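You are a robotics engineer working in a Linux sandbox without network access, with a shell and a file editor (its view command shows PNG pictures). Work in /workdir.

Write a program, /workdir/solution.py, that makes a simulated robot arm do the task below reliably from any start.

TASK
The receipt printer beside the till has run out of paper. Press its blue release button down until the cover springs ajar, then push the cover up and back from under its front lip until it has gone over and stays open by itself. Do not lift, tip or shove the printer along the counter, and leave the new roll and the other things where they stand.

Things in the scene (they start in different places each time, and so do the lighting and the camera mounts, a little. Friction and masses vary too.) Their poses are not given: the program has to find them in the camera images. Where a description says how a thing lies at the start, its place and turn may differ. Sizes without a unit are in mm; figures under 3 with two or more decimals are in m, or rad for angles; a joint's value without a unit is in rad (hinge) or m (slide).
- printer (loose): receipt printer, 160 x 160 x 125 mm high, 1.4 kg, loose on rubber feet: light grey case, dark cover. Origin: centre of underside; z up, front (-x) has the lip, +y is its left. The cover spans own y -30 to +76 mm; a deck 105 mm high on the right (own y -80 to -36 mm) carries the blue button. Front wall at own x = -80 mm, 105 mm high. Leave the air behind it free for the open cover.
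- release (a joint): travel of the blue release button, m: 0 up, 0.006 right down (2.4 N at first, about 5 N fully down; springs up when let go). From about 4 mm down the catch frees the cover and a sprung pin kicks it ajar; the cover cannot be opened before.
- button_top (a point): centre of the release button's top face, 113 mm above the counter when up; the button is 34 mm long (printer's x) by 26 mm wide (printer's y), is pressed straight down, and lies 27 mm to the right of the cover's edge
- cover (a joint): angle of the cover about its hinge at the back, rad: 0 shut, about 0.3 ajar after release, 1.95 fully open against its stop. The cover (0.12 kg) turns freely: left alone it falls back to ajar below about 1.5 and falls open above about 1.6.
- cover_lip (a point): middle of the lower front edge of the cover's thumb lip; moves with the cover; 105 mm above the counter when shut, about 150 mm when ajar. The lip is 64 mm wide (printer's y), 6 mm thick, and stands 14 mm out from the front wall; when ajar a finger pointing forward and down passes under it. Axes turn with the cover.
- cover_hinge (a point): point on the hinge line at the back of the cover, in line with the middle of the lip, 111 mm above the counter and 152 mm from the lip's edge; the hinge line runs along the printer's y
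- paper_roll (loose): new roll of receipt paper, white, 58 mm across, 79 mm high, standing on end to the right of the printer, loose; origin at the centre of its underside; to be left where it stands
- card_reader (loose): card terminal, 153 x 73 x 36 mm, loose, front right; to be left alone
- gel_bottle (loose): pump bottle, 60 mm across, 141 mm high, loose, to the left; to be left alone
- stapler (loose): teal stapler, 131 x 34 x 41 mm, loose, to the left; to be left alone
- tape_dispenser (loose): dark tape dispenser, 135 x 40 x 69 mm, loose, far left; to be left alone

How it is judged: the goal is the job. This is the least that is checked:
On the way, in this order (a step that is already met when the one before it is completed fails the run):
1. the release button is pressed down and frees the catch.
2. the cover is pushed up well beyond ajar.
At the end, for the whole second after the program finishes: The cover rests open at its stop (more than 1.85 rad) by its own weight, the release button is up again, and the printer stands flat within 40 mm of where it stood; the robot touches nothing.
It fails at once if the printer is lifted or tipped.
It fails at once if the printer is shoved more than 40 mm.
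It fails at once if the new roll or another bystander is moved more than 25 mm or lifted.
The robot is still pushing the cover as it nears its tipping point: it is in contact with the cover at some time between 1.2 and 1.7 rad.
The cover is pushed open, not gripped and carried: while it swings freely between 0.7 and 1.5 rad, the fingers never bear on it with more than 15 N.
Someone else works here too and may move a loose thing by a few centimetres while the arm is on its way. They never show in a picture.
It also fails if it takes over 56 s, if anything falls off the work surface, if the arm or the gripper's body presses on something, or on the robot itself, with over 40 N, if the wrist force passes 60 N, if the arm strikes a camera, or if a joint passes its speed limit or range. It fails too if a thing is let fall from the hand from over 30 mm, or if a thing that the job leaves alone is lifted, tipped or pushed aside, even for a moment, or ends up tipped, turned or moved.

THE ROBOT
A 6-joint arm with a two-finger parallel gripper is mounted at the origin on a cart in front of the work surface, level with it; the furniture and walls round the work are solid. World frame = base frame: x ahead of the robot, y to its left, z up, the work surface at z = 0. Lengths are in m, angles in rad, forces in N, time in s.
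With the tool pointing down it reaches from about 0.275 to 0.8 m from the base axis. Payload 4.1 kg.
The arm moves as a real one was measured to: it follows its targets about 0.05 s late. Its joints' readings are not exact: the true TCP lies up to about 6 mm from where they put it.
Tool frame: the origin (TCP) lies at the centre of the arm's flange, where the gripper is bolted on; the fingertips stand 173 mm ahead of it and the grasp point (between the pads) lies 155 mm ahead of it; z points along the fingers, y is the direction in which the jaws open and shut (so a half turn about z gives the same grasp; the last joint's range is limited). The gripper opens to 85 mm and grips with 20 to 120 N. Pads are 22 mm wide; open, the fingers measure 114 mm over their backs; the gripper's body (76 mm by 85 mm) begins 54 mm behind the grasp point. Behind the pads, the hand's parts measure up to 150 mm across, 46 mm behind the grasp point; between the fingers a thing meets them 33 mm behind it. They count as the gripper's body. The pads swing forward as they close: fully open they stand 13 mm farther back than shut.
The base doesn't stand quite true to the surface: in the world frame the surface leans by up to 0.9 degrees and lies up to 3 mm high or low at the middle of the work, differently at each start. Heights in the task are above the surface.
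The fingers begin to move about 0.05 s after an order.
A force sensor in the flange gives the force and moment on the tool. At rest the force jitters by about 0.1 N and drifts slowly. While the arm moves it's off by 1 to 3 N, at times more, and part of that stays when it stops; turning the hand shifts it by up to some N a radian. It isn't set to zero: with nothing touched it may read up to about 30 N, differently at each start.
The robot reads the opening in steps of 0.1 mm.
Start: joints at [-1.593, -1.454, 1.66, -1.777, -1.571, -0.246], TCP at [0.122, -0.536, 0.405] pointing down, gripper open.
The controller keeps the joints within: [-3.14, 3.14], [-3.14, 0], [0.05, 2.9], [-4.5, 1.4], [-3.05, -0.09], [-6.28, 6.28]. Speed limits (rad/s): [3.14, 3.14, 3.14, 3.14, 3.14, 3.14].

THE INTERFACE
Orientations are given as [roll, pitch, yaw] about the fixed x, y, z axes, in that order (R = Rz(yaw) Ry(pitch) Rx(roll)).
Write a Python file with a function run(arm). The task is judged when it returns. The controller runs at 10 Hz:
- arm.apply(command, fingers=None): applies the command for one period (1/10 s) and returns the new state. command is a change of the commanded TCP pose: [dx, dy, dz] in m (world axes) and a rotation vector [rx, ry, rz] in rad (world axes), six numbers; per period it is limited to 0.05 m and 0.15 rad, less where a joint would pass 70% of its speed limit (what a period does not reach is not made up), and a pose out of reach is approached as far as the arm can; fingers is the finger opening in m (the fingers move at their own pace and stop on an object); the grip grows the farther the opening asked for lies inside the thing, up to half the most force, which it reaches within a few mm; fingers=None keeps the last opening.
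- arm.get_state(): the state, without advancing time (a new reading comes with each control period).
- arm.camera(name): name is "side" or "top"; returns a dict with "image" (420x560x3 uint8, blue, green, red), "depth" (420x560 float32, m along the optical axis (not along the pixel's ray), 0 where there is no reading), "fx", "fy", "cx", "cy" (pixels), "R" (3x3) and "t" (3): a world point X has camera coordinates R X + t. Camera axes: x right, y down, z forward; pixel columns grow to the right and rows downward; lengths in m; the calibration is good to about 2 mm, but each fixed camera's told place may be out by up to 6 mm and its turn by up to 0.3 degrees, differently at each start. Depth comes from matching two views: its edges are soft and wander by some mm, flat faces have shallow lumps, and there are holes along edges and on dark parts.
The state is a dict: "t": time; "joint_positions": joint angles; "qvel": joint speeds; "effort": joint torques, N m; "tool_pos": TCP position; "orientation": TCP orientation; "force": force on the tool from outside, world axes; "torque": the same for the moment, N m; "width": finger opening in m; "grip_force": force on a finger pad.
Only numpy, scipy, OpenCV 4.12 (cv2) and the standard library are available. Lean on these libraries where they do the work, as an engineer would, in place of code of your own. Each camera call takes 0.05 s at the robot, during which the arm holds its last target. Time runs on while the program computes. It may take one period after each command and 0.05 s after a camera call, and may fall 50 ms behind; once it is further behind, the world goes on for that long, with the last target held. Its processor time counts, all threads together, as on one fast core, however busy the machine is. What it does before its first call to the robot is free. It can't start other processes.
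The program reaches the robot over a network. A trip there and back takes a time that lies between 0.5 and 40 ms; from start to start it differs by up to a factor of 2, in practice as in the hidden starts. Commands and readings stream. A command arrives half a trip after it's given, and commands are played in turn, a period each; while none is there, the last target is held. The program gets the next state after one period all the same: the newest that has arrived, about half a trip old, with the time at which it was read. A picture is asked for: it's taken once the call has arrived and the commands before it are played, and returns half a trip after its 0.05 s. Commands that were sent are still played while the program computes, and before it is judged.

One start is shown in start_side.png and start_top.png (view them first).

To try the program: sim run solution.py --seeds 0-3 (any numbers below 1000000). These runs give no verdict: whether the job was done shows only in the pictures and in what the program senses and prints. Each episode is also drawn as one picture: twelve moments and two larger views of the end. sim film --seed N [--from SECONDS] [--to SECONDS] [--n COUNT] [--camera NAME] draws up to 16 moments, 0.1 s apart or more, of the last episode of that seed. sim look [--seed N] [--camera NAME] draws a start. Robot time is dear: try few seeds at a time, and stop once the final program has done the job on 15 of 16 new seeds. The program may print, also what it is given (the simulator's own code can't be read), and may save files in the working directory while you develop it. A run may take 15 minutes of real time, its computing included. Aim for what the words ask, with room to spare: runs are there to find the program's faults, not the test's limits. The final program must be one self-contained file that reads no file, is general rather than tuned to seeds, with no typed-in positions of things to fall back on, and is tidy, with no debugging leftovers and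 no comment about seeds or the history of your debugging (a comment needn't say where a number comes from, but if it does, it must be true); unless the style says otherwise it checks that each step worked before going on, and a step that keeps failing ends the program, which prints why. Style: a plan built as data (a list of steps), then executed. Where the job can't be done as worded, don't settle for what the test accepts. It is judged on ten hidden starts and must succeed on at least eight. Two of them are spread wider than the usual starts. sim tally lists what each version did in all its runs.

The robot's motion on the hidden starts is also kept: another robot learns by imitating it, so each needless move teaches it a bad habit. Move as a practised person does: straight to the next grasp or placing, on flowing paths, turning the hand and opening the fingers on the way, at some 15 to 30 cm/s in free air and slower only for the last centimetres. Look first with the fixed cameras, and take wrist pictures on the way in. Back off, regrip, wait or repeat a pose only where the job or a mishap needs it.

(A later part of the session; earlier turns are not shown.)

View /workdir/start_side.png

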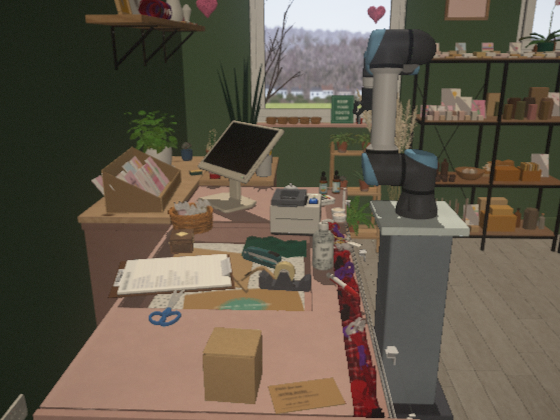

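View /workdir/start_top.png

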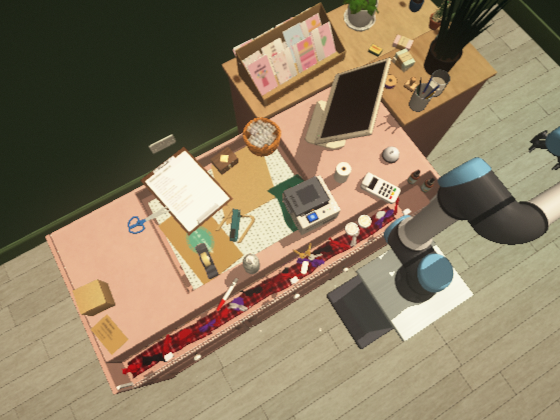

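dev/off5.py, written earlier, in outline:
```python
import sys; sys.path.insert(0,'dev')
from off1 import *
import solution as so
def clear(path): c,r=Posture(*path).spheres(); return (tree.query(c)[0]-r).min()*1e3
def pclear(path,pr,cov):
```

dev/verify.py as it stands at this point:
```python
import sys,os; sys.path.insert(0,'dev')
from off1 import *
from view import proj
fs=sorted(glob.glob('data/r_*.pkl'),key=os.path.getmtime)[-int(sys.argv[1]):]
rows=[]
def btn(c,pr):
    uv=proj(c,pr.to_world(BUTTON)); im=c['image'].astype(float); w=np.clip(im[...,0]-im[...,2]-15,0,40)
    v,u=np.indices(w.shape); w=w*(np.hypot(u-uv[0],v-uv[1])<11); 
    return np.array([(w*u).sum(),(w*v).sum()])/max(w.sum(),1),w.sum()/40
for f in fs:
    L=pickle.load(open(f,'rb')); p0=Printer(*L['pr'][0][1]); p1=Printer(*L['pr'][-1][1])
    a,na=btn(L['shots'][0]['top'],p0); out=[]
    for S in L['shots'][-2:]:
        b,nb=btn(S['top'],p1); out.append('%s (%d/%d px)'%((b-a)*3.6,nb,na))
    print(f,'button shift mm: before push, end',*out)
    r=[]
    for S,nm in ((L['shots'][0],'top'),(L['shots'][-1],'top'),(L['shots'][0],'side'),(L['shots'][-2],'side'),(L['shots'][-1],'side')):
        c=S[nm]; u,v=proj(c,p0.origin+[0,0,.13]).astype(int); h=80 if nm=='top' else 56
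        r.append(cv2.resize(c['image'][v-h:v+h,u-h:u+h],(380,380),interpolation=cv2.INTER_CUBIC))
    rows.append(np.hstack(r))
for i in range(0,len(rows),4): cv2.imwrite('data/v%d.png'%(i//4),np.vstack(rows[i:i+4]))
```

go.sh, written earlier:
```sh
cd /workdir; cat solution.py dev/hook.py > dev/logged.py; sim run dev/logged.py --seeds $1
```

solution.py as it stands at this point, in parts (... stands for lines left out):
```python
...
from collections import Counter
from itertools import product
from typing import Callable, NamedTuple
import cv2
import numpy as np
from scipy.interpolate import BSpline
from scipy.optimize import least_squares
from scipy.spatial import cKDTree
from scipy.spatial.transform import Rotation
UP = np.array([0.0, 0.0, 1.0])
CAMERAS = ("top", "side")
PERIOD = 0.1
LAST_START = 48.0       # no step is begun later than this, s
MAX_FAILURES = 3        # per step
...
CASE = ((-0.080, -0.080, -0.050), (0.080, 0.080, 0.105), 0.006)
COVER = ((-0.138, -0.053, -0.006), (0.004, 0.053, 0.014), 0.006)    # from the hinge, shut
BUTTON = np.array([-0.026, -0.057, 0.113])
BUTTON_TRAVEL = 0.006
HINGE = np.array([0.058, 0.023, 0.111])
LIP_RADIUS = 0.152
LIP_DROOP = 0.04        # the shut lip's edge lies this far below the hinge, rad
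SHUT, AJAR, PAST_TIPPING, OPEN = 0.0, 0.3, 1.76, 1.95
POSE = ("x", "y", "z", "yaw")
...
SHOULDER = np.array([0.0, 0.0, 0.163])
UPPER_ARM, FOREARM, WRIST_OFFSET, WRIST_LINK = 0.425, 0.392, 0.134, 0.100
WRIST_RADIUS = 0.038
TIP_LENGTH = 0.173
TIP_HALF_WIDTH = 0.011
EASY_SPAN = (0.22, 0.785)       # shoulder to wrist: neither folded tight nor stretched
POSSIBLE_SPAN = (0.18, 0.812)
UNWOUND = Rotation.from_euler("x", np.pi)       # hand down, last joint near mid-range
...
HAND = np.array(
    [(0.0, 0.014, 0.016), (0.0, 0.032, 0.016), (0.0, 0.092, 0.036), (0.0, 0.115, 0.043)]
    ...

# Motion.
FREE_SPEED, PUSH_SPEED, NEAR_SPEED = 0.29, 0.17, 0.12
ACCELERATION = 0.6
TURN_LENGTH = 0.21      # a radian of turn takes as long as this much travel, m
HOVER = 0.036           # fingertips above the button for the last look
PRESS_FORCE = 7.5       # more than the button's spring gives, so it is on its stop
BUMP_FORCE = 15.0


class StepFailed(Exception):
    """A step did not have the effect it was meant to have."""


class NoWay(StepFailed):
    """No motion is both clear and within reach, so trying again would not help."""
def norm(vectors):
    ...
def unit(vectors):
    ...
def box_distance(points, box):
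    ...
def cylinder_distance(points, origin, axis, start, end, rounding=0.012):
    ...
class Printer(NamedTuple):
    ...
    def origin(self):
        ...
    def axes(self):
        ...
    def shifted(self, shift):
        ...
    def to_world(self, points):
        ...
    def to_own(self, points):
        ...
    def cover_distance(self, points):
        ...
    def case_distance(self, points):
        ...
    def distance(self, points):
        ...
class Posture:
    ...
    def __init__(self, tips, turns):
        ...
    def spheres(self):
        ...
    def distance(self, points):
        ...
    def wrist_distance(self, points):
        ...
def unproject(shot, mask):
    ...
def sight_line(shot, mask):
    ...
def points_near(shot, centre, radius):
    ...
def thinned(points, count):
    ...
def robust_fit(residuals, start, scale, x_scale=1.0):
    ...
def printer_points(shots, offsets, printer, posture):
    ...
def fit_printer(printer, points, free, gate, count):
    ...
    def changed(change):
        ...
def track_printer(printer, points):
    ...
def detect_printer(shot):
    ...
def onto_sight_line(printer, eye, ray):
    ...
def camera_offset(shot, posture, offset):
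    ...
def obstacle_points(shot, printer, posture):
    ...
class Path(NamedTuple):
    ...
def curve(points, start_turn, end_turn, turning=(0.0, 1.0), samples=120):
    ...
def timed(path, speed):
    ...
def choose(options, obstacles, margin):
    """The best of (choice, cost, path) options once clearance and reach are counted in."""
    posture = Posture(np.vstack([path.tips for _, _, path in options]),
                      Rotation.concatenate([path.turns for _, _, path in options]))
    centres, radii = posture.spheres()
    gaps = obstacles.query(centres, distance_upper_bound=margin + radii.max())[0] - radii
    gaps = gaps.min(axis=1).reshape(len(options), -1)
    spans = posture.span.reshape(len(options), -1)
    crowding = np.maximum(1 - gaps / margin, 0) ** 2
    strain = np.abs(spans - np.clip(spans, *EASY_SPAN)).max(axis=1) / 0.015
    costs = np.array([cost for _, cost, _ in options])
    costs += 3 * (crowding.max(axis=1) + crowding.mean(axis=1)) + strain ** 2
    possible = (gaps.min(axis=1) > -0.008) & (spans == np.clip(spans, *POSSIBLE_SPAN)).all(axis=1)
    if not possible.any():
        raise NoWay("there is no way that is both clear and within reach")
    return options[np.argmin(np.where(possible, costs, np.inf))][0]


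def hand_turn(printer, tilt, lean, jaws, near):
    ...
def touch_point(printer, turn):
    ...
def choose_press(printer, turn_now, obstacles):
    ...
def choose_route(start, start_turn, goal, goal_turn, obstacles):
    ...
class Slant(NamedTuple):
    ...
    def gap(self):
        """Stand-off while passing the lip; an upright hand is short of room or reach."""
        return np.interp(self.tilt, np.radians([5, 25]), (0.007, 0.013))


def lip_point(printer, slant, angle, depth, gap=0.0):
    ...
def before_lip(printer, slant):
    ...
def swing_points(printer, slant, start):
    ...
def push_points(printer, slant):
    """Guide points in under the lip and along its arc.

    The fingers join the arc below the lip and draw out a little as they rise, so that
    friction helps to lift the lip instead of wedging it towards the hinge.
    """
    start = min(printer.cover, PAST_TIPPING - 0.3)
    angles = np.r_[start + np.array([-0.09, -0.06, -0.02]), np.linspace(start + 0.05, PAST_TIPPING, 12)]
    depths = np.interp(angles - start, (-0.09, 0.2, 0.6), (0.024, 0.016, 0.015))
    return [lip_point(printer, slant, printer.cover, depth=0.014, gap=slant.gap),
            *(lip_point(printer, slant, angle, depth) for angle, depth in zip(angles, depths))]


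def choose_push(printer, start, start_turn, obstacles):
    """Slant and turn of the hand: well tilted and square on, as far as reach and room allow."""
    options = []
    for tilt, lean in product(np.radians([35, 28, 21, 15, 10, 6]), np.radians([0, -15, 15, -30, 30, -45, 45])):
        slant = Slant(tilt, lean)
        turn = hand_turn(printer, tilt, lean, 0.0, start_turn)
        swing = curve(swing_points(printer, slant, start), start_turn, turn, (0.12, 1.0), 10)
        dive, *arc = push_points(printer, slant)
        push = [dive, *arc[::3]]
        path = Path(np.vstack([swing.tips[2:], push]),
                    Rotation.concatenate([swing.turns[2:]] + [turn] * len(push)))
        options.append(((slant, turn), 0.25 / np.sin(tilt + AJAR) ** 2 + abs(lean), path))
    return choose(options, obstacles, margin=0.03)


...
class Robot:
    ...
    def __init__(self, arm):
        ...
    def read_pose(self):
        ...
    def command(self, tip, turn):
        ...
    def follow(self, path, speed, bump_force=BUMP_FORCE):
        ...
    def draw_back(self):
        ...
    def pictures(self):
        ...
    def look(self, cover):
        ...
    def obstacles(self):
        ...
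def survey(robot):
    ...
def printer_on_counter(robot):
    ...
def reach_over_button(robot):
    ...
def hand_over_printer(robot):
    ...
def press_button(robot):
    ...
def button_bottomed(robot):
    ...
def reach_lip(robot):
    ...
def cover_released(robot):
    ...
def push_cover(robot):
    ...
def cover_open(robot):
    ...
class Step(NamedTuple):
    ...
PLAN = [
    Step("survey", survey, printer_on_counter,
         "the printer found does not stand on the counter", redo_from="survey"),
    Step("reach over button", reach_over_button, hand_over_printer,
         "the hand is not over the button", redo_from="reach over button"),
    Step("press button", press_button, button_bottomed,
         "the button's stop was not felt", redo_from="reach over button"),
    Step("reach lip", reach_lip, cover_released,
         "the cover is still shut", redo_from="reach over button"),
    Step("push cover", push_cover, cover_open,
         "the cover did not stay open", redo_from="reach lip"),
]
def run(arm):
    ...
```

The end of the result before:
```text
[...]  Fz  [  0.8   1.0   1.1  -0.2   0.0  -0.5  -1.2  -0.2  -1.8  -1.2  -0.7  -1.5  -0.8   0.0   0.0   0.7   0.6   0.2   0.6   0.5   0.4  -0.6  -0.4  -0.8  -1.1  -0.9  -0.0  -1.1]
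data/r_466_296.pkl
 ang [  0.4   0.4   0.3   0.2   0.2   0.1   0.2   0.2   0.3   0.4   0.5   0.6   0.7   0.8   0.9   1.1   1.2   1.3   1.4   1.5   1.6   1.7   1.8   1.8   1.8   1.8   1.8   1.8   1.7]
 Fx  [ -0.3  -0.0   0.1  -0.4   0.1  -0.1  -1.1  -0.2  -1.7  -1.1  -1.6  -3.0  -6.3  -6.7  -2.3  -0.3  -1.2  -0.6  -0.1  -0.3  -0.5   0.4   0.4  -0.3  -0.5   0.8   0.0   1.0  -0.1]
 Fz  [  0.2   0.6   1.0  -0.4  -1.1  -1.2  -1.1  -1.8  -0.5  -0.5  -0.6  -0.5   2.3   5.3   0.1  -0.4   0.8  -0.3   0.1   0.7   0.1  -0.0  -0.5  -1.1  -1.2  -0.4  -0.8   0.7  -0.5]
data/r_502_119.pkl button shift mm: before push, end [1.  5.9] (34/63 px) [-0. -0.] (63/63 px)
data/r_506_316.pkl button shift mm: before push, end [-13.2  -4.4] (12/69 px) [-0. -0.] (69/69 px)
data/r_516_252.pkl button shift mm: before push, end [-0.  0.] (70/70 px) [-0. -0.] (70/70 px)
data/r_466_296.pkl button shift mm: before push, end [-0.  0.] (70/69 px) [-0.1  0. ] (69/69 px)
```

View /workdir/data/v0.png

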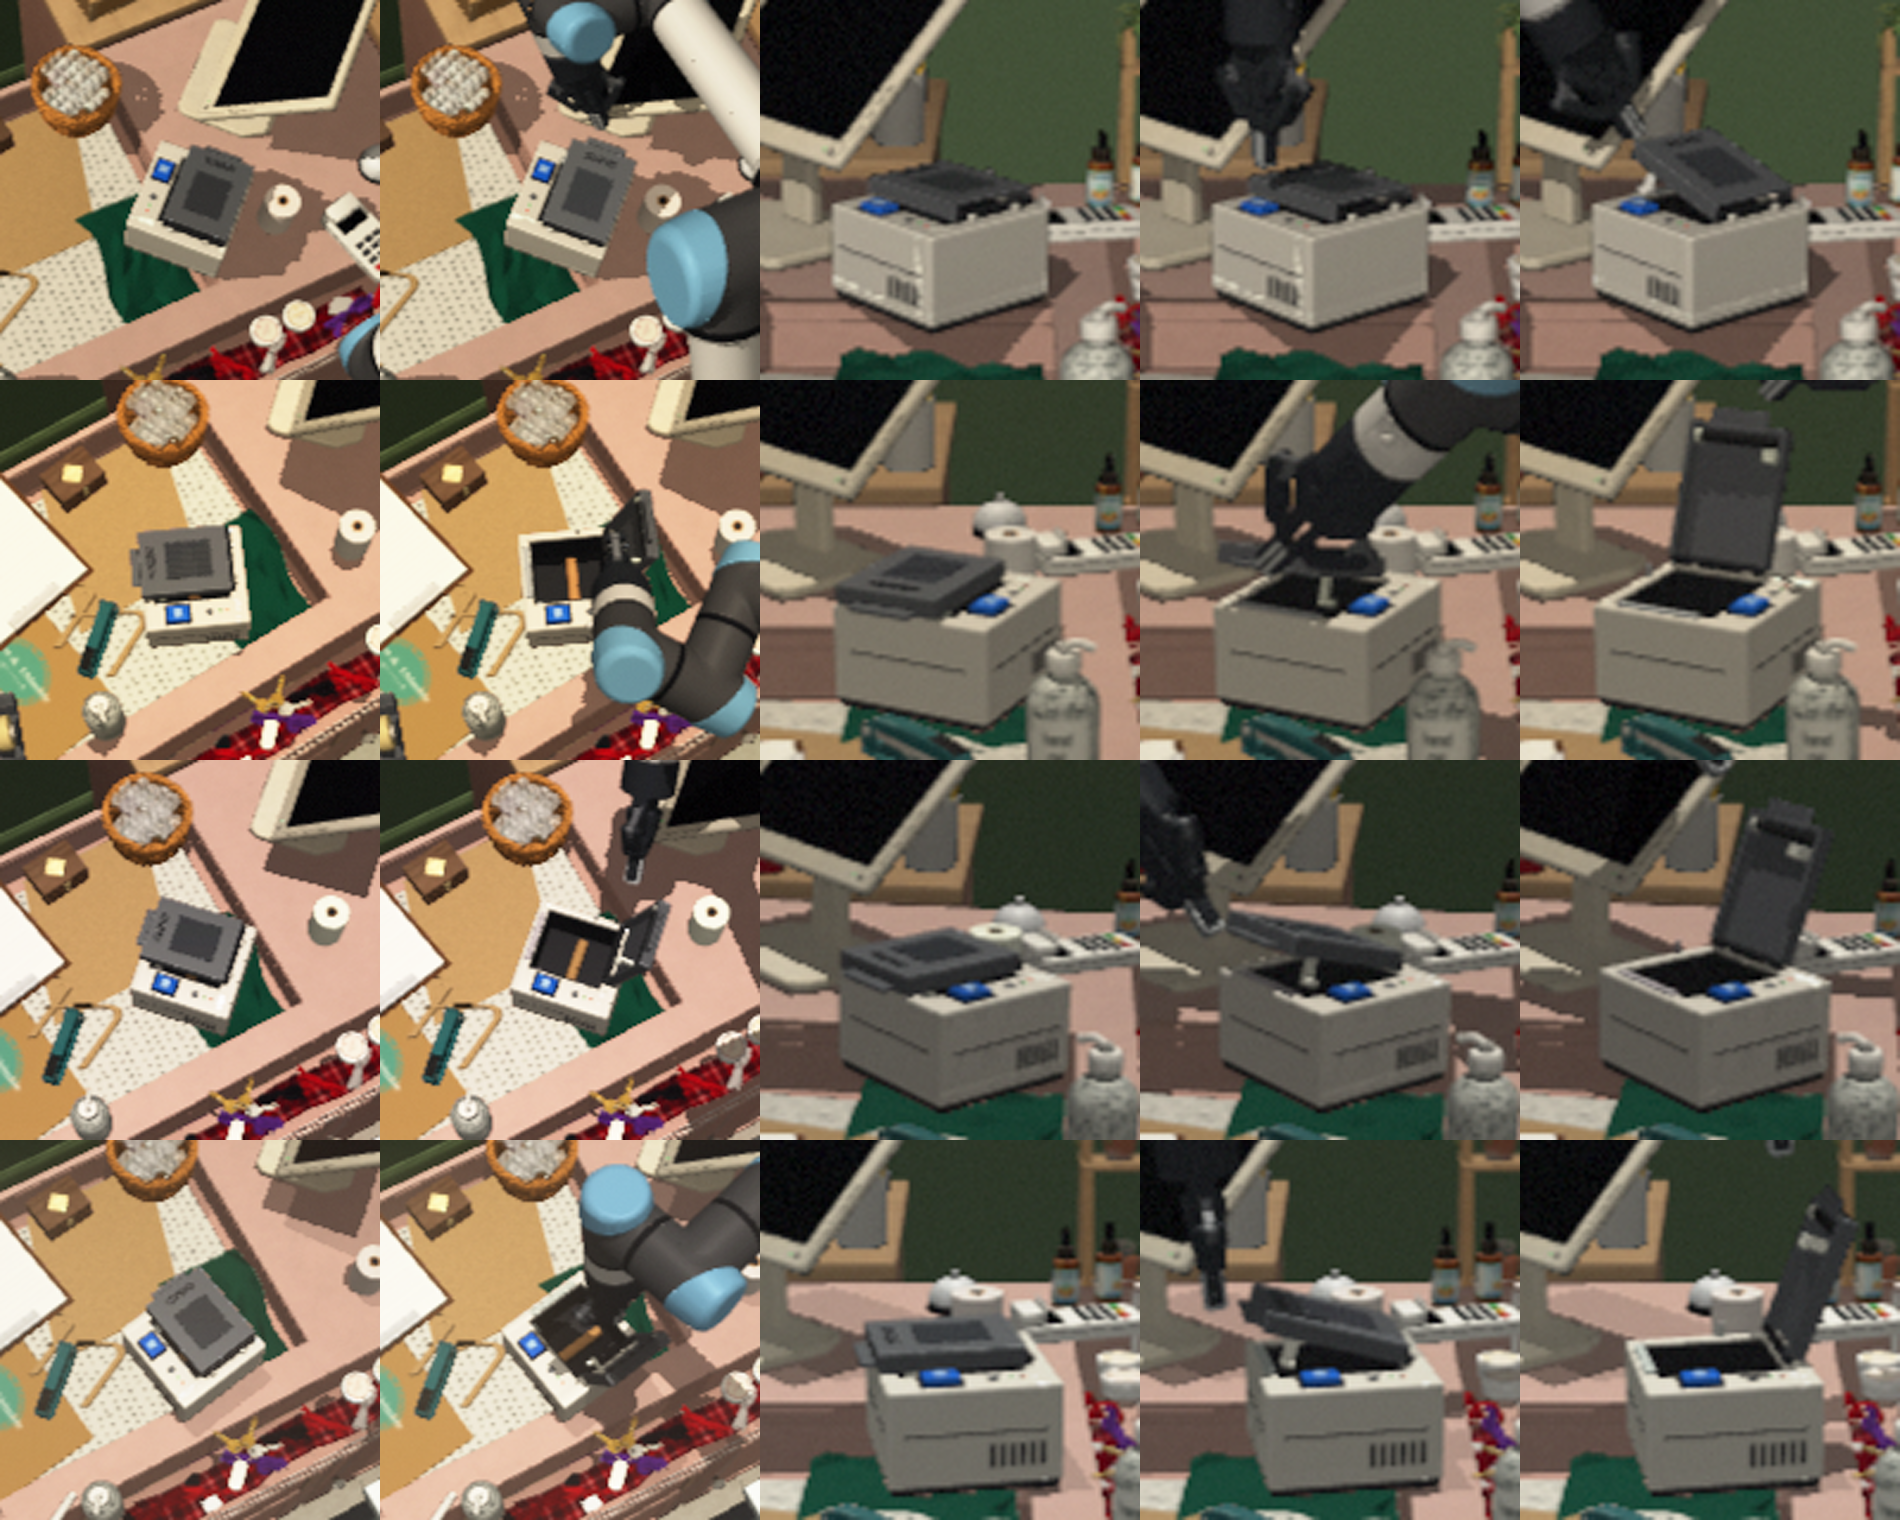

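```bash
cd /workdir; python3 - <<'E'
s=open('solution.py').read()
def rep(a,b):
    global s
    assert s.count(a)==1,a
    s=s.replace(a,b)
rep("np.radians([35, 28, 21, 15, 10, 6])","np.radians([35, 28, 21, 15, 10])")
rep("np.radians([5, 25]), (0.007, 0.013)","np.radians([10, 25]), (0.008, 0.013)")
rep("gaps.min(axis=1) > -0.008)","gaps.min(axis=1) > MIN_CLEARANCE)")
rep("BUMP_FORCE = 15.0\n","BUMP_FORCE = 15.0\nMIN_CLEARANCE = 0.004   # depth pictures show edges a little short of where they are\n")
rep("(-0.09, 0.2, 0.6), (0.024, 0.016, 0.015)","(-0.09, 0.2, 0.8), (0.025, 0.018, 0.014)")
open('solution.py','w').write(s)
E
md5sum solution.py; OMP_NUM_THREADS=1 python3 - <<'E'
import sys; sys.path.insert(0,'dev')
from off5 import *
rng=np.random.default_rng(0)
for name,(x0,x1,y0,y1) in (('usual',(.44,.61,.115,.365)),('wide',(.40,.65,.07,.41))):
    n=f=0
    while n<400:
        q=Printer(rng.uniform(x0,x1),rng.uniform(y0,y1),0,rng.uniform(-np.pi,np.pi),0)
        if q.distance(ob).min()<.015: continue
        n+=1
        try: paths(q)
        except StepFailed: f+=1
    print(name,f,'of',n,'refused')
E
sim run solution.py --seeds 110; bash dev/go.sh 200-207 | grep -v -e drawn -e printed | cut -c1-150;  python3 dev/verify.py 8; python3 -c "
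import cv2,numpy as np
cv2.imwrite('data/a0.png',cv2.resize(np.vstack([cv2.imread('data/v0.png'),cv2.imread('data/v1.png')]),None,fx=.65,fy=.65,interpolation=cv2.INTER_AREA))"
```

View /workdir/data/a0.png

```text
402981095fe55abab27522f4dc59421c  solution.py
usual 3 of 400 refused
wide 3 of 400 refused
seed 110: ran (7.44 s, 0.05 s of it while the program computed)
  peaks (forces smoothed over 0.04 s; joint_speed as a share of its limit): {'wrist_N': 9.69, 'joint_speed': 0.39}
  printed:
    'reach lip' failed: there is no way that is both clear and within reach.
    Stopped: giving up on 'reach lip'.
seed 110 drawn, picture: /workdir/pics/film_53_110.png
1 run
seed 200: ran (11.96 s, 0.05 s of it while the program computed)
  peaks (forces smoothed over 0.04 s; joint_speed as a share of its limit): {'wrist_N': 16.72, 'joint_speed': 0.37}
    survey [523.8 285.7   7.5  19.4   0. ]
    reach over button t=3.8 maxF 3.5 d [ 5.4  1.5 -6.  -2.1] cover 0.00 off [-2.7 -2.8  6.8] [-5.9  6.4 -5.9] 
    press button      t=5.5 maxF 15.5 tip [-26.  -59.  104.5] axis [-0.  0.] [-0.5 -0.3 -0.4  2.9  3.6  3.9  3.8  3.9  4.2  4.6 14.1]
    reach lip         t=7.6 maxF 3.8 d [-3.   0.8 -0.   0.9] cover 0.28 off [-0.  -3.2  6.3] [-2.1  8.2 -7. ] [35.  0.]
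    push cover        t=10.7 maxF 2.4 d [ 3.4 -0.7 -2.2 -0.5] cover 1.86 off [-1.8 -3.7  4.9] [-5.   5.8 -4.9] 
    Done: the cover stays open by itself (seen at about 1.9 rad).
seed 201: ran (11.97 s, 0.05 s of it while the program computed)
  peaks (forces smoothed over 0.04 s; joint_speed as a share of its limit): {'wrist_N': 12.67, 'joint_speed': 0.32}
    survey [585.6 200.   -3.5 114.6   0. ]
    reach over button t=4.1 maxF 3.4 d [ 0.9  1.3 -0.9 -1.9] cover 0.00 off [-0.5  1.5 -0.2] [ 6.7 -1.4 -1.9] 
    press button      t=5.7 maxF 11.9 tip [-26.  -59.  106.2] axis [-0.  0.] [-0.7 -0.  -0.4  2.4  3.6  3.7  4.1  3.9  4.4  4.7 10.8]
    reach lip         t=7.7 maxF 3.9 d [-1.   0.9  1.   0. ] cover 0.29 off [ 1.   3.  -0.2] [ 0.1 -1.  -3.9] [28. 15.]
    push cover        t=10.6 maxF 2.2 d [-0.2 -1.3  0.2  0.6] cover 1.90 off [-0.3  1.7 -1.6] [ 0.5  0.8 -4.4] 
    Done: the cover stays open by itself (seen at about 1.9 rad).
seed 202: ran (11.82 s, 0.05 s of it while the program computed)
  peaks (forces smoothed over 0.04 s; joint_speed as a share of its limit): {'wrist_N': 10.92, 'joint_speed': 0.47}
    survey [560.8 163.9   2.2  37.9   0. ]
    reach over button t=3.7 maxF 2.8 d [-2.4  4.6 -5.8  1.3] cover 0.00 off [ 4.8 -1.8  5.9] [-4.6  2.7 -1.9] 
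    press button      t=5.3 maxF 9.3 tip [-26.  -59.  105.2] axis [-0.  0.] [-1.   0.1  0.2  0.2  3.2  3.4  3.6  3.7  3.7  4.1  8.4]
    reach lip         t=7.4 maxF 4.2 d [-1.2  1.  -0.2 -1.5] cover 0.30 off [ 7.4 -1.6  5.7] [-1.2  2.9 -3.6] [35.  0.]
    push cover        t=10.4 maxF 3.7 d [ 0.1 -1.3 -0.6  0.6] cover 1.95 off [ 6.1 -1.1  4.1] [-1.5  3.4  2.2] 
    Done: the cover stays open by itself (seen at about 1.9 rad).
seed 203: ran (11.76 s)
  peaks (forces smoothed over 0.04 s; joint_speed as a share of its limit): {'wrist_N': 11.53, 'joint_speed': 0.53}
    survey [451.1 216.4   2.6 127.6   0. ]
    reach over button t=3.9 maxF 3.4 d [-4.8  5.4 -0.7 -0.4] cover 0.00 off [0.6 8.6 0.7] [-10.3  -2.5   1.9] 
    press button      t=5.5 maxF 11.2 tip [-26.  -59.  105.2] axis [ 0. -0.] [-0.4  0.   0.3  0.8  3.3  4.   3.3  4.3  4.5  5.1 10.5]
    reach lip         t=7.5 maxF 4.5 d [-1.  -0.1 -1.2  0.5] cover 0.29 off [0.9 8.6 0.5] [-11.4  -3.3   4.5] [28.  0.]
    push cover        t=10.4 maxF 2.2 d [ 0.8  0.9  1.3 -0.8] cover 1.97 off [ 0.9  8.1 -0.2] [-10.   -0.4   2. ] 
    Done: the cover stays open by itself (seen at about 2.0 rad).
seed 204: ran (12.09 s)
  peaks (forces smoothed over 0.04 s; joint_speed as a share of its limit): {'wrist_N': 17.54, 'joint_speed': 0.36}
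    survey [539.2 304.8   4.7  12.    0. ]
    reach over button t=3.9 maxF 2.6 d [-1.9  2.9 -4.7 -2.1] cover 0.00 off [ 3.9 -2.5  4.9] [-4.3  1.3  2. ] 
    press button      t=5.7 maxF 17.1 tip [-26.  -59.  105.5] axis [-0.  0.] [ 0.5  3.3  3.7  3.9  4.5  4.5  4.1  4.8  5.   7.4 15.3]
    reach lip         t=7.7 maxF 4.7 d [-0.8  0.2  0.8 -0.5] cover 0.27 off [ 5.6 -2.7  3.8] [-4.9  2.5  0.1] [35.  0.]
    push cover        t=10.8 maxF 3.1 d [ 0.3 -1.5 -2.1  0.5] cover 1.86 off [ 5.2 -1.5  2.5] [-2.5  1.7  1.6] 
    Done: the cover stays open by itself (seen at about 1.9 rad).
seed 205: ran (11.48 s, 0.05 s of it while the program computed)
  peaks (forces smoothed over 0.04 s; joint_speed as a share of its limit): {'wrist_N': 13.01, 'joint_speed': 0.51}
    survey [516.1 161.6   3.1  75.8   0. ]
    reach over button t=3.7 maxF 2.9 d [ 0.6  0.1 -5.9 -0.4] cover 0.00 off [-0.1 -0.   6.4] [ 3.6 -6.4 -4.8] 
    press button      t=5.2 maxF 12.2 tip [-26.  -59.  107.2] axis [-0.  0.] [-0.7 -0.2  0.4  0.6  3.2  3.8  3.9  4.1  4.3  4.5 11. ]
    reach lip         t=7.2 maxF 3.5 d [-1.2  2.   1.9 -0.1] cover 0.28 off [2.  0.6 5.7] [ 4.1 -4.4 -5.6] [ 21. -15.]
    push cover        t=10.1 maxF 3.0 d [-1.2 -1.3 -0.6 -0.1] cover 1.97 off [1.4 1.8 4.9] [ 4.6 -4.6 -4.2] 
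    Done: the cover stays open by itself (seen at about 2.0 rad).
seed 206: ran (12.04 s, 0.05 s of it while the program computed)
  peaks (forces smoothed over 0.04 s; joint_speed as a share of its limit): {'wrist_N': 13.62, 'joint_speed': 0.5}
    survey [574.  252.8  -9.4 155.8   0. ]
    reach over button t=4.3 maxF 2.8 d [ 5.1 -3.1  8.5 -1.3] cover 0.00 off [ 2.6 -3.5 -6.4] [-2.3  4.5  4.3] 
    press button      t=5.8 maxF 12.6 tip [-26.  -59.  104.2] axis [ 0. -0.] [-1.1 -0.6 -0.2 -0.7  2.3  2.9  3.1  4.1  4.2  5.2 11.4]
    reach lip         t=7.8 maxF 4.0 d [-1.2  1.7  1.4 -0.1] cover 0.29 off [ 2.9 -1.2 -7.8] [-5.6  6.6  3.3] [35.  0.]
    push cover        t=10.7 maxF 3.6 d [ 0.3 -0.7  0.2  0.4] cover 1.97 off [ 3.  -1.8 -7.2] [-5.4  7.3  2.1] 
    Done: the cover stays open by itself (seen at about 2.0 rad).
seed 207: ran (12.13 s, 0.06 s of it while the program computed)
  peaks (forces smoothed over 0.04 s; joint_speed as a share of its limit): {'wrist_N': 16.23, 'joint_speed': 0.33}
    survey [526.2 329.1  10.2 -94.7   0. ]
    reach over button t=4.2 maxF 2.7 d [ 0.2  2.3 -8.8  1.1] cover 0.00 off [-2.3  1.8 10.1] [ 5.6  7.9 -0.4] 
    press button      t=5.9 maxF 15.2 tip [-26.  -59.  105.5] axis [ 0. -0.] [-0.6 -0.2  2.7  3.1  3.5  3.9  4.   4.2  4.2  4.3 13.3]
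    reach lip         t=7.9 maxF 3.9 d [-0.9  2.3  1.3 -1.2] cover 0.30 off [-5.2  0.5  7.8] [ 4.3  5.7 -1.7] [35.  0.]
    push cover        t=10.8 maxF 2.5 d [-1.8  1.6  0.6  2.1] cover 1.91 off [-5.9 -0.4  7. ] [ 5.3  6.7 -1.5] 
    Done: the cover stays open by itself (seen at about 1.9 rad).
8 run
data/r_560_163.pkl button shift mm: before push, end [ 0.3 -2.2] (51/63 px) [-0.1 -0.3] (65/63 px)
data/r_585_199.pkl button shift mm: before push, end [0.  0.1] (61/61 px) [-15.6   4.6] (1/61 px)
data/r_523_285.pkl button shift mm: before push, end [-1.8  0.8] (84/92 px) [ 1.7 -5. ] (76/92 px)
data/r_451_216.pkl button shift mm: before push, end [2.  0.2] (70/74 px) [1.4 0.1] (70/74 px)
data/r_539_304.pkl button shift mm: before push, end [-1.1  1.5] (90/91 px) [-0.5 -7.9] (161/91 px)
data/r_516_161.pkl button shift mm: before push, end [-0.9 -1.6] (46/62 px) [-1140.9  -590.2] (0/62 px)
data/r_574_252.pkl button shift mm: before push, end [-0.9 -0.2] (54/57 px) [0. 0.] (57/57 px)
data/r_526_329.pkl button shift mm: before push, end [0.1 0.1] (67/69 px) [-0.   0.1] (68/69 px)
```

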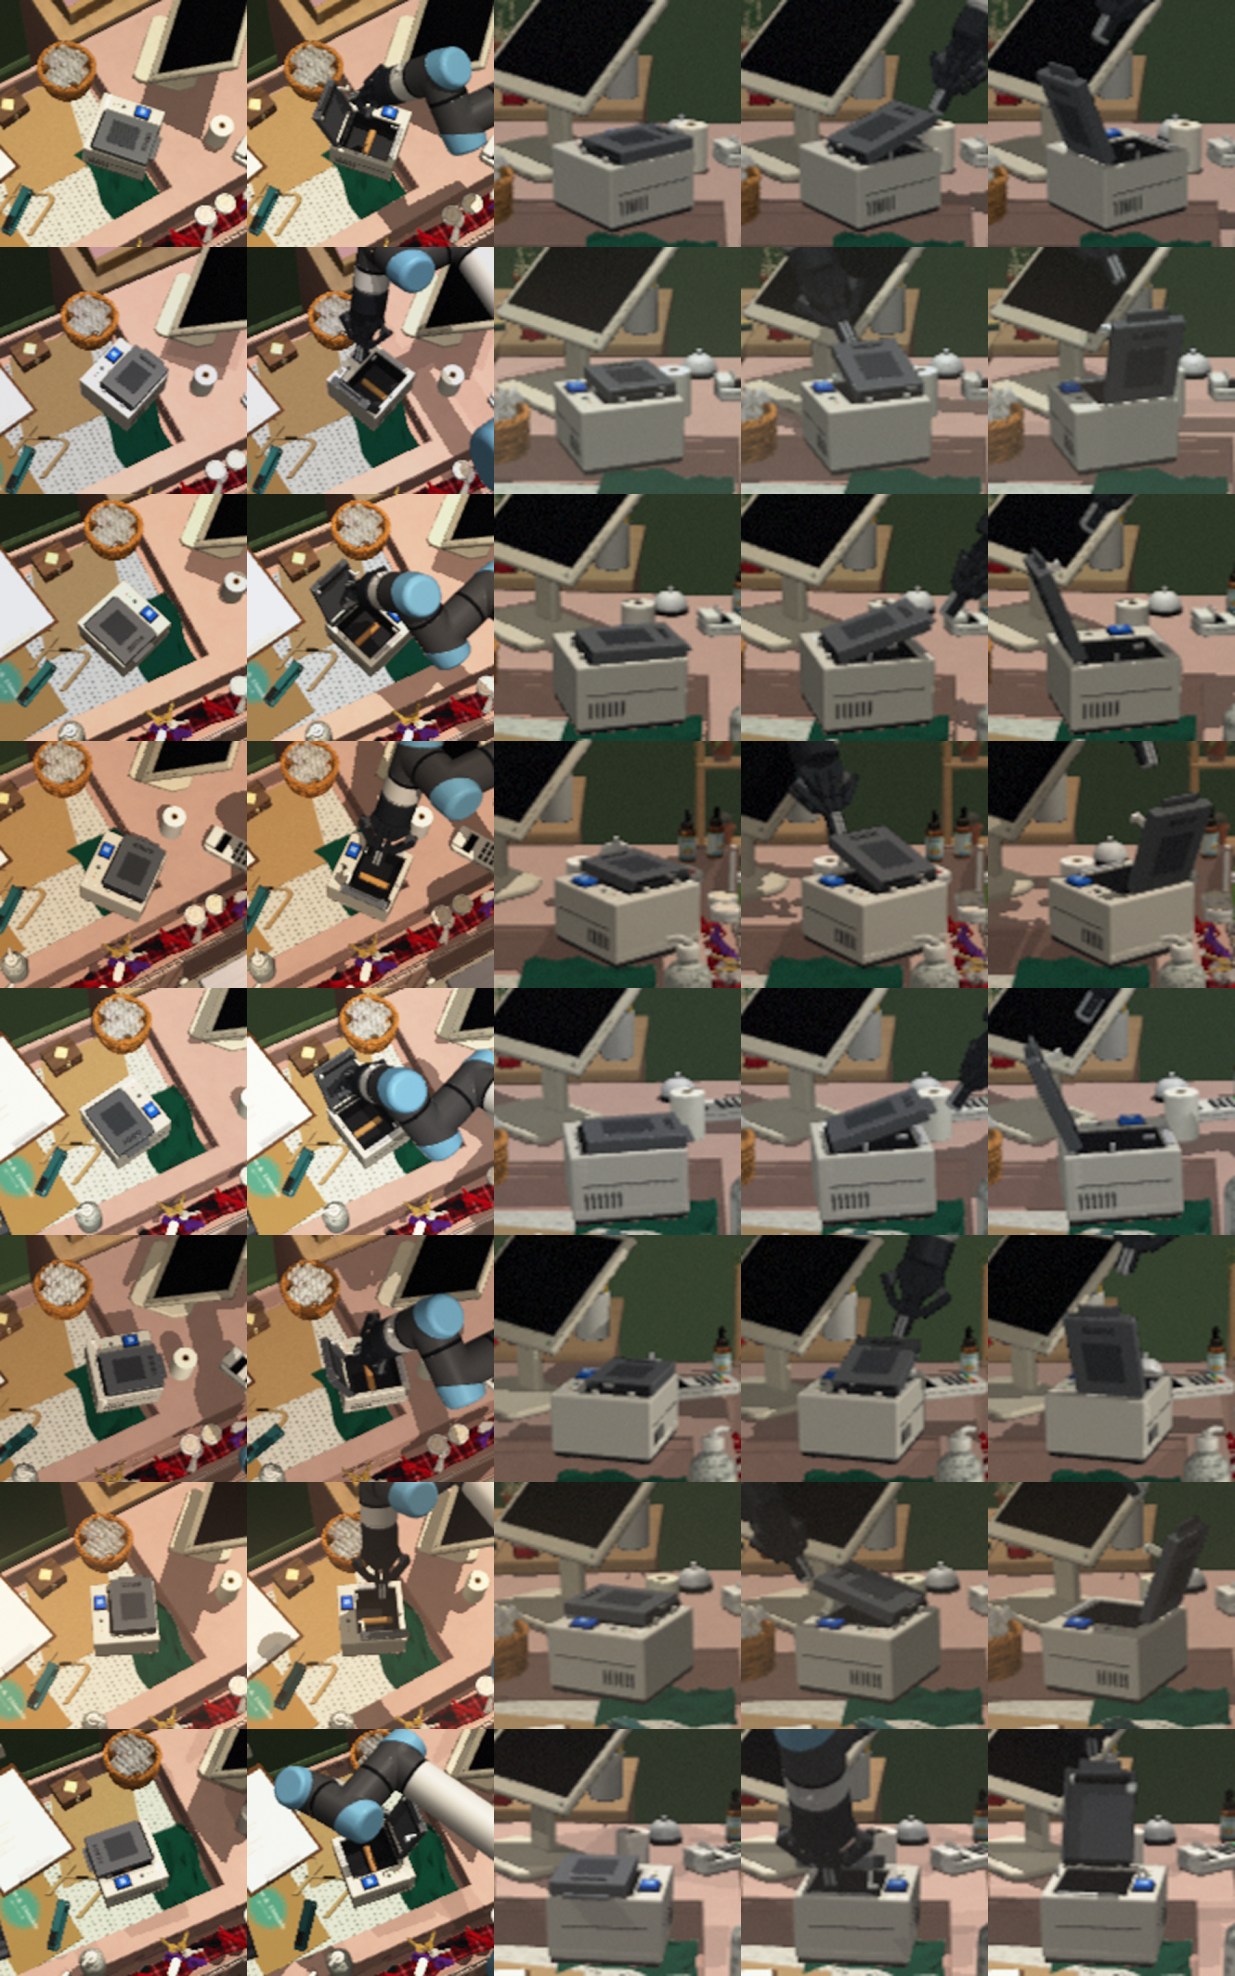

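```bash
cd /workdir; sim run solution.py --seeds 208-215 | grep -v printed; python3 - <<'E'
import cv2,numpy as np,glob
ims=[cv2.imread(sorted(glob.glob(f'pics/film_*_{s}.png'))[-1])[675:] for s in range(208,216)]
ims=[np.hstack([i[60:330,180:480],i[110:380,740:1100]]) for i in ims]
cv2.imwrite('data/a0.png',np.vstack([np.hstack(ims[i:i+2]) for i in range(0,8,2)]))
E
md5sum solution.py; sim tally | tail -30; sed -n '/^class Robot/,$p' solution.py | tail -135
```

View /workdir/data/a0.png

```text
seed 208: ran (11.94 s, 0.1 s of it while the program computed)
  peaks (forces smoothed over 0.04 s; joint_speed as a share of its limit): {'wrist_N': 11.23, 'joint_speed': 0.56}
    Done: the cover stays open by itself (seen at about 2.0 rad).
seed 209: ran (11.96 s)
  peaks (forces smoothed over 0.04 s; joint_speed as a share of its limit): {'wrist_N': 14.93, 'joint_speed': 0.54}
    Done: the cover stays open by itself (seen at about 2.0 rad).
seed 210: ran (11.49 s)
  peaks (forces smoothed over 0.04 s; joint_speed as a share of its limit): {'wrist_N': 13.9, 'joint_speed': 0.44}
    Done: the cover stays open by itself (seen at about 1.9 rad).
seed 211: ran (11.97 s, 0.22 s of it while the program computed)
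  peaks (forces smoothed over 0.04 s; joint_speed as a share of its limit): {'wrist_N': 18.39, 'joint_speed': 0.33}
    Done: the cover stays open by itself (seen at about 1.9 rad).
seed 212: ran (11.75 s)
  peaks (forces smoothed over 0.04 s; joint_speed as a share of its limit): {'wrist_N': 18.8, 'joint_speed': 0.32}
    Done: the cover stays open by itself (seen at about 1.9 rad).
seed 213: ran (12.32 s)
  peaks (forces smoothed over 0.04 s; joint_speed as a share of its limit): {'wrist_N': 16.18, 'joint_speed': 0.53}
    Done: the cover stays open by itself (seen at about 2.0 rad).
seed 214: ran (12.06 s)
  peaks (forces smoothed over 0.04 s; joint_speed as a share of its limit): {'wrist_N': 12.07, 'joint_speed': 0.5}
    Done: the cover stays open by itself (seen at about 1.9 rad).
seed 215: ran (11.22 s)
  peaks (forces smoothed over 0.04 s; joint_speed as a share of its limit): {'wrist_N': 16.93, 'joint_speed': 0.33}
    Done: the cover stays open by itself (seen at about 1.9 rad).
seed 208 drawn, picture: /workdir/pics/film_69_208.png
seed 209 drawn, picture: /workdir/pics/film_69_209.png
seed 210 drawn, picture: /workdir/pics/film_69_210.png
seed 211 drawn, picture: /workdir/pics/film_69_211.png
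seed 212 drawn, picture: /workdir/pics/film_69_212.png
seed 213 drawn, picture: /workdir/pics/film_69_213.png
seed 214 drawn, picture: /workdir/pics/film_69_214.png
seed 215 drawn, picture: /workdir/pics/film_69_215.png
8 run
402981095fe55abab27522f4dc59421c  solution.py
versions 1-4: 27 runs
version 5, dev/logged.py: 2 runs, on seeds 10,12; peak wrist force 15 N, highest fall 0 mm, largest shift of a thing to be left alone 0 mm
version 6, dev/fault1.py: 1 runs, on seeds 6; peak wrist force 1 N, highest fall 0 mm, largest shift of a thing to be left alone 0 mm
version 7, dev/fault2.py: 1 runs, on seeds 4; peak wrist force 18 N, highest fall 0 mm, largest shift of a thing to be left alone 0 mm
version 8, dev/fault1.py: 1 runs, on seeds 6; peak wrist force 19 N, highest fall 0 mm, largest shift of a thing to be left alone 0 mm
version 9, dev/logged.py: 12 runs, on seeds 100-111; peak wrist force 16 N, highest fall 0 mm, largest shift of a thing to be left alone 0 mm
version 10, solution.py: 4 runs, on seeds 112-115; peak wrist force 13 N, highest fall 0 mm, largest shift of a thing to be left alone 0 mm
version 11, dev/logged.py: 1 runs, on seeds 110; peak wrist force 42 N, highest fall 0 mm, largest shift of a thing to be left alone 0 mm
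version 12, dev/forced.py: 1 runs, on seeds 1; peak wrist force 13 N, highest fall 0 mm, largest shift of a thing to be left alone 0 mm
version 13, dev/forced.py: 1 runs, on seeds 3; peak wrist force 10 N, highest fall 0 mm, largest shift of a thing to be left alone 0 mm
version 14, dev/forced.py: 1 runs, on seeds 13; peak wrist force 10 N, highest fall 0 mm, largest shift of a thing to be left alone 0 mm
version 15, solution.py as it stands: 9 runs, on seeds 110,208-215; peak wrist force 19 N, highest fall 0 mm, largest shift of a thing to be left alone 0 mm
version 16, dev/logged.py: 8 runs, on seeds 200-207; peak wrist force 18 N, highest fall 0 mm, largest shift of a thing to be left alone 0 mm
        """Locate the printer relative to the hand; `cover` is the angle expected."""
        shots, posture = self.pictures()
        offsets = {name: camera_offset(shots[name], posture, self.offsets[name]) for name in CAMERAS}
        expected = self.printer._replace(cover=cover).shifted(self.offsets["top"] - offsets["top"])
        printer = track_printer(expected, printer_points(shots, offsets, expected, posture))
        eye, ray = self.button_sight
        self.printer = onto_sight_line(printer, eye - offsets["top"], ray)
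        self.offsets = offsets

    def obstacles(self):
        return cKDTree(np.vstack([self.scenery[name] - self.offsets[name] for name in CAMERAS]))


# ------------------------------------------------------------------- steps and checks

def survey(robot):
    shots, posture = robot.pictures()
    printer, robot.button_sight = detect_printer(shots["top"])
    points = printer_points({"top": shots["top"]}, robot.offsets, printer, posture)
    printer = fit_printer(printer, points, POSE, 0.012, 2500)
    robot.printer = onto_sight_line(printer, *robot.button_sight)
    robot.scenery = {name: obstacle_points(shot, printer, posture) for name, shot in shots.items()}


def printer_on_counter(robot):
    return abs(robot.printer.z) < 0.025


def reach_over_button(robot):
    obstacles = robot.obstacles()
    turn = choose_press(robot.printer, robot.turn, obstacles)
    goal = touch_point(robot.printer, turn) + HOVER * UP
    robot.follow(choose_route(robot.tip, robot.turn, goal, turn, obstacles), FREE_SPEED)
    robot.look(robot.printer.cover)


def hand_over_printer(robot):
    gap = robot.tip - robot.printer.to_world(BUTTON)
    return printer_on_counter(robot) and norm(gap[:2]) < 0.1 and gap[2] > 0.012


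def press_button(robot):
    """Come down on the button and feel it down to its stop."""
    turn = choose_press(robot.printer, robot.turn, robot.obstacles())
    touch = touch_point(robot.printer, turn)
    above = np.r_[touch[:2], robot.tip[2]]
    points = [robot.tip, (robot.tip + above) / 2, above, touch + 0.015 * UP, touch + 0.004 * UP]
    robot.follow(curve(points, robot.turn, turn, (0.0, 0.8)), NEAR_SPEED, bump_force=PRESS_FORCE)
    force = 0.0
    while force < PRESS_FORCE and robot.tip[2] > touch[2] - BUTTON_TRAVEL - 0.010:
        step = np.interp(force, (1.0, 3.5), (0.002, 0.0006))    # slower as the spring gives
        force = robot.command(robot.tip - step * UP, turn)[2]
    robot.pressed_with = force


def button_bottomed(robot):
    return robot.pressed_with >= PRESS_FORCE


def reach_lip(robot):
    printer = robot.printer._replace(cover=max(robot.printer.cover, AJAR))
    robot.slant, turn = choose_push(printer, robot.tip, robot.turn, robot.obstacles())
    path = curve(swing_points(printer, robot.slant, robot.tip), robot.turn, turn, (0.12, 1.0))
    robot.follow(path, FREE_SPEED, bump_force=BUMP_FORCE + robot.pressed_with)
    robot.pressed_with = 0.0
    robot.look(printer.cover)


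def cover_released(robot):
    return robot.printer.cover > AJAR / 2


def push_cover(robot):
    """Slip under the lip, push it along its arc past the tipping point, and draw back."""
    printer, turn = robot.printer, robot.turn
    ready = before_lip(printer, robot.slant)
    if norm(ready - robot.tip) > 0.015:
        raise StepFailed("the lip is no longer in front of the fingers")
    robot.follow(curve([robot.tip, *push_points(printer, robot.slant)], turn, turn, samples=240), PUSH_SPEED)
    robot.draw_back()
    robot.look(OPEN)


def cover_open(robot):
    """Left alone beyond its tipping point, the cover can only be resting on its stop."""
    return robot.printer.cover > 1.7


class Step(NamedTuple):
    name: str
    action: Callable
    check: Callable
    complaint: str      # what is wrong if the check fails
    redo_from: str      # the step to go on from after a failure


PLAN = [
    Step("survey", survey, printer_on_counter,
         "the printer found does not stand on the counter", redo_from="survey"),
    Step("reach over button", reach_over_button, hand_over_printer,
         "the hand is not over the button", redo_from="reach over button"),
    Step("press button", press_button, button_bottomed,
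         "the button's stop was not felt", redo_from="reach over button"),
    Step("reach lip", reach_lip, cover_released,
         "the cover is still shut", redo_from="reach over button"),
    Step("push cover", push_cover, cover_open,
         "the cover did not stay open", redo_from="reach lip"),
]


def run(arm):
    robot = Robot(arm)
    names = [step.name for step in PLAN]
    failures = Counter()
    index = 0
    while index < len(PLAN):
        step = PLAN[index]
        if robot.state["t"] > LAST_START:
            print(f"Stopped: no time is left for '{step.name}'.")
            return
        try:
            step.action(robot)
            if not step.check(robot):
                raise StepFailed(step.complaint)
            index += 1
        except StepFailed as reason:
            failures[step.name] += 1
            print(f"'{step.name}' failed: {reason}.")
            if isinstance(reason, NoWay) or failures[step.name] == MAX_FAILURES:
                print(f"Stopped: giving up on '{step.name}'.")
                if robot.pressed_with:
                    robot.draw_back()
                return
            index = names.index(step.redo_from)
    print(f"Done: the cover stays open by itself (seen at about {robot.printer.cover:.1f} rad).")
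```

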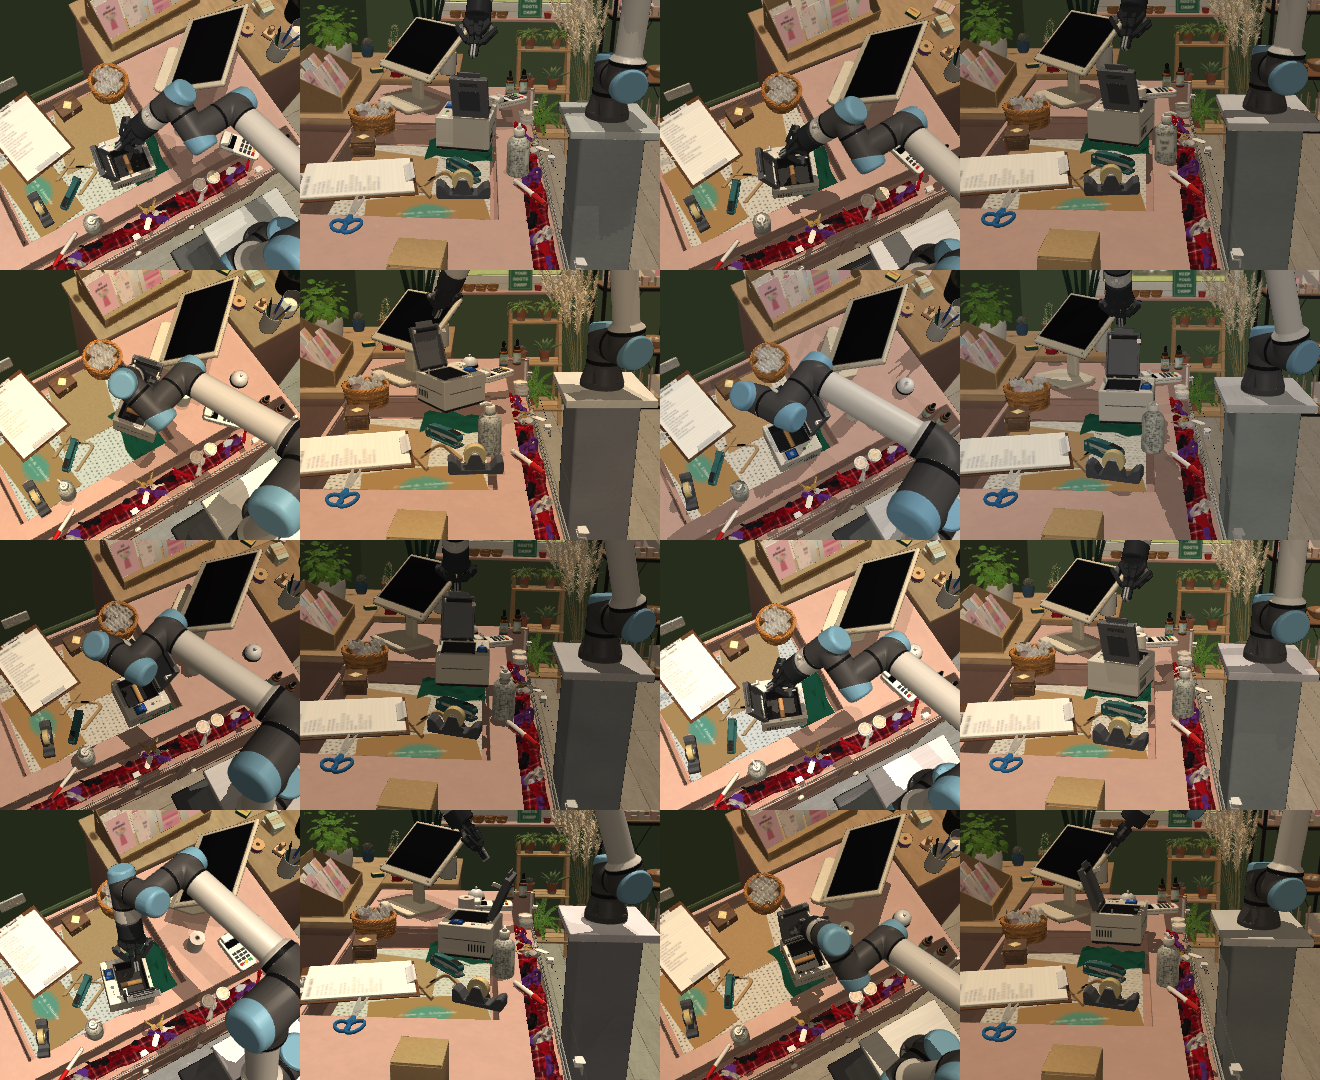

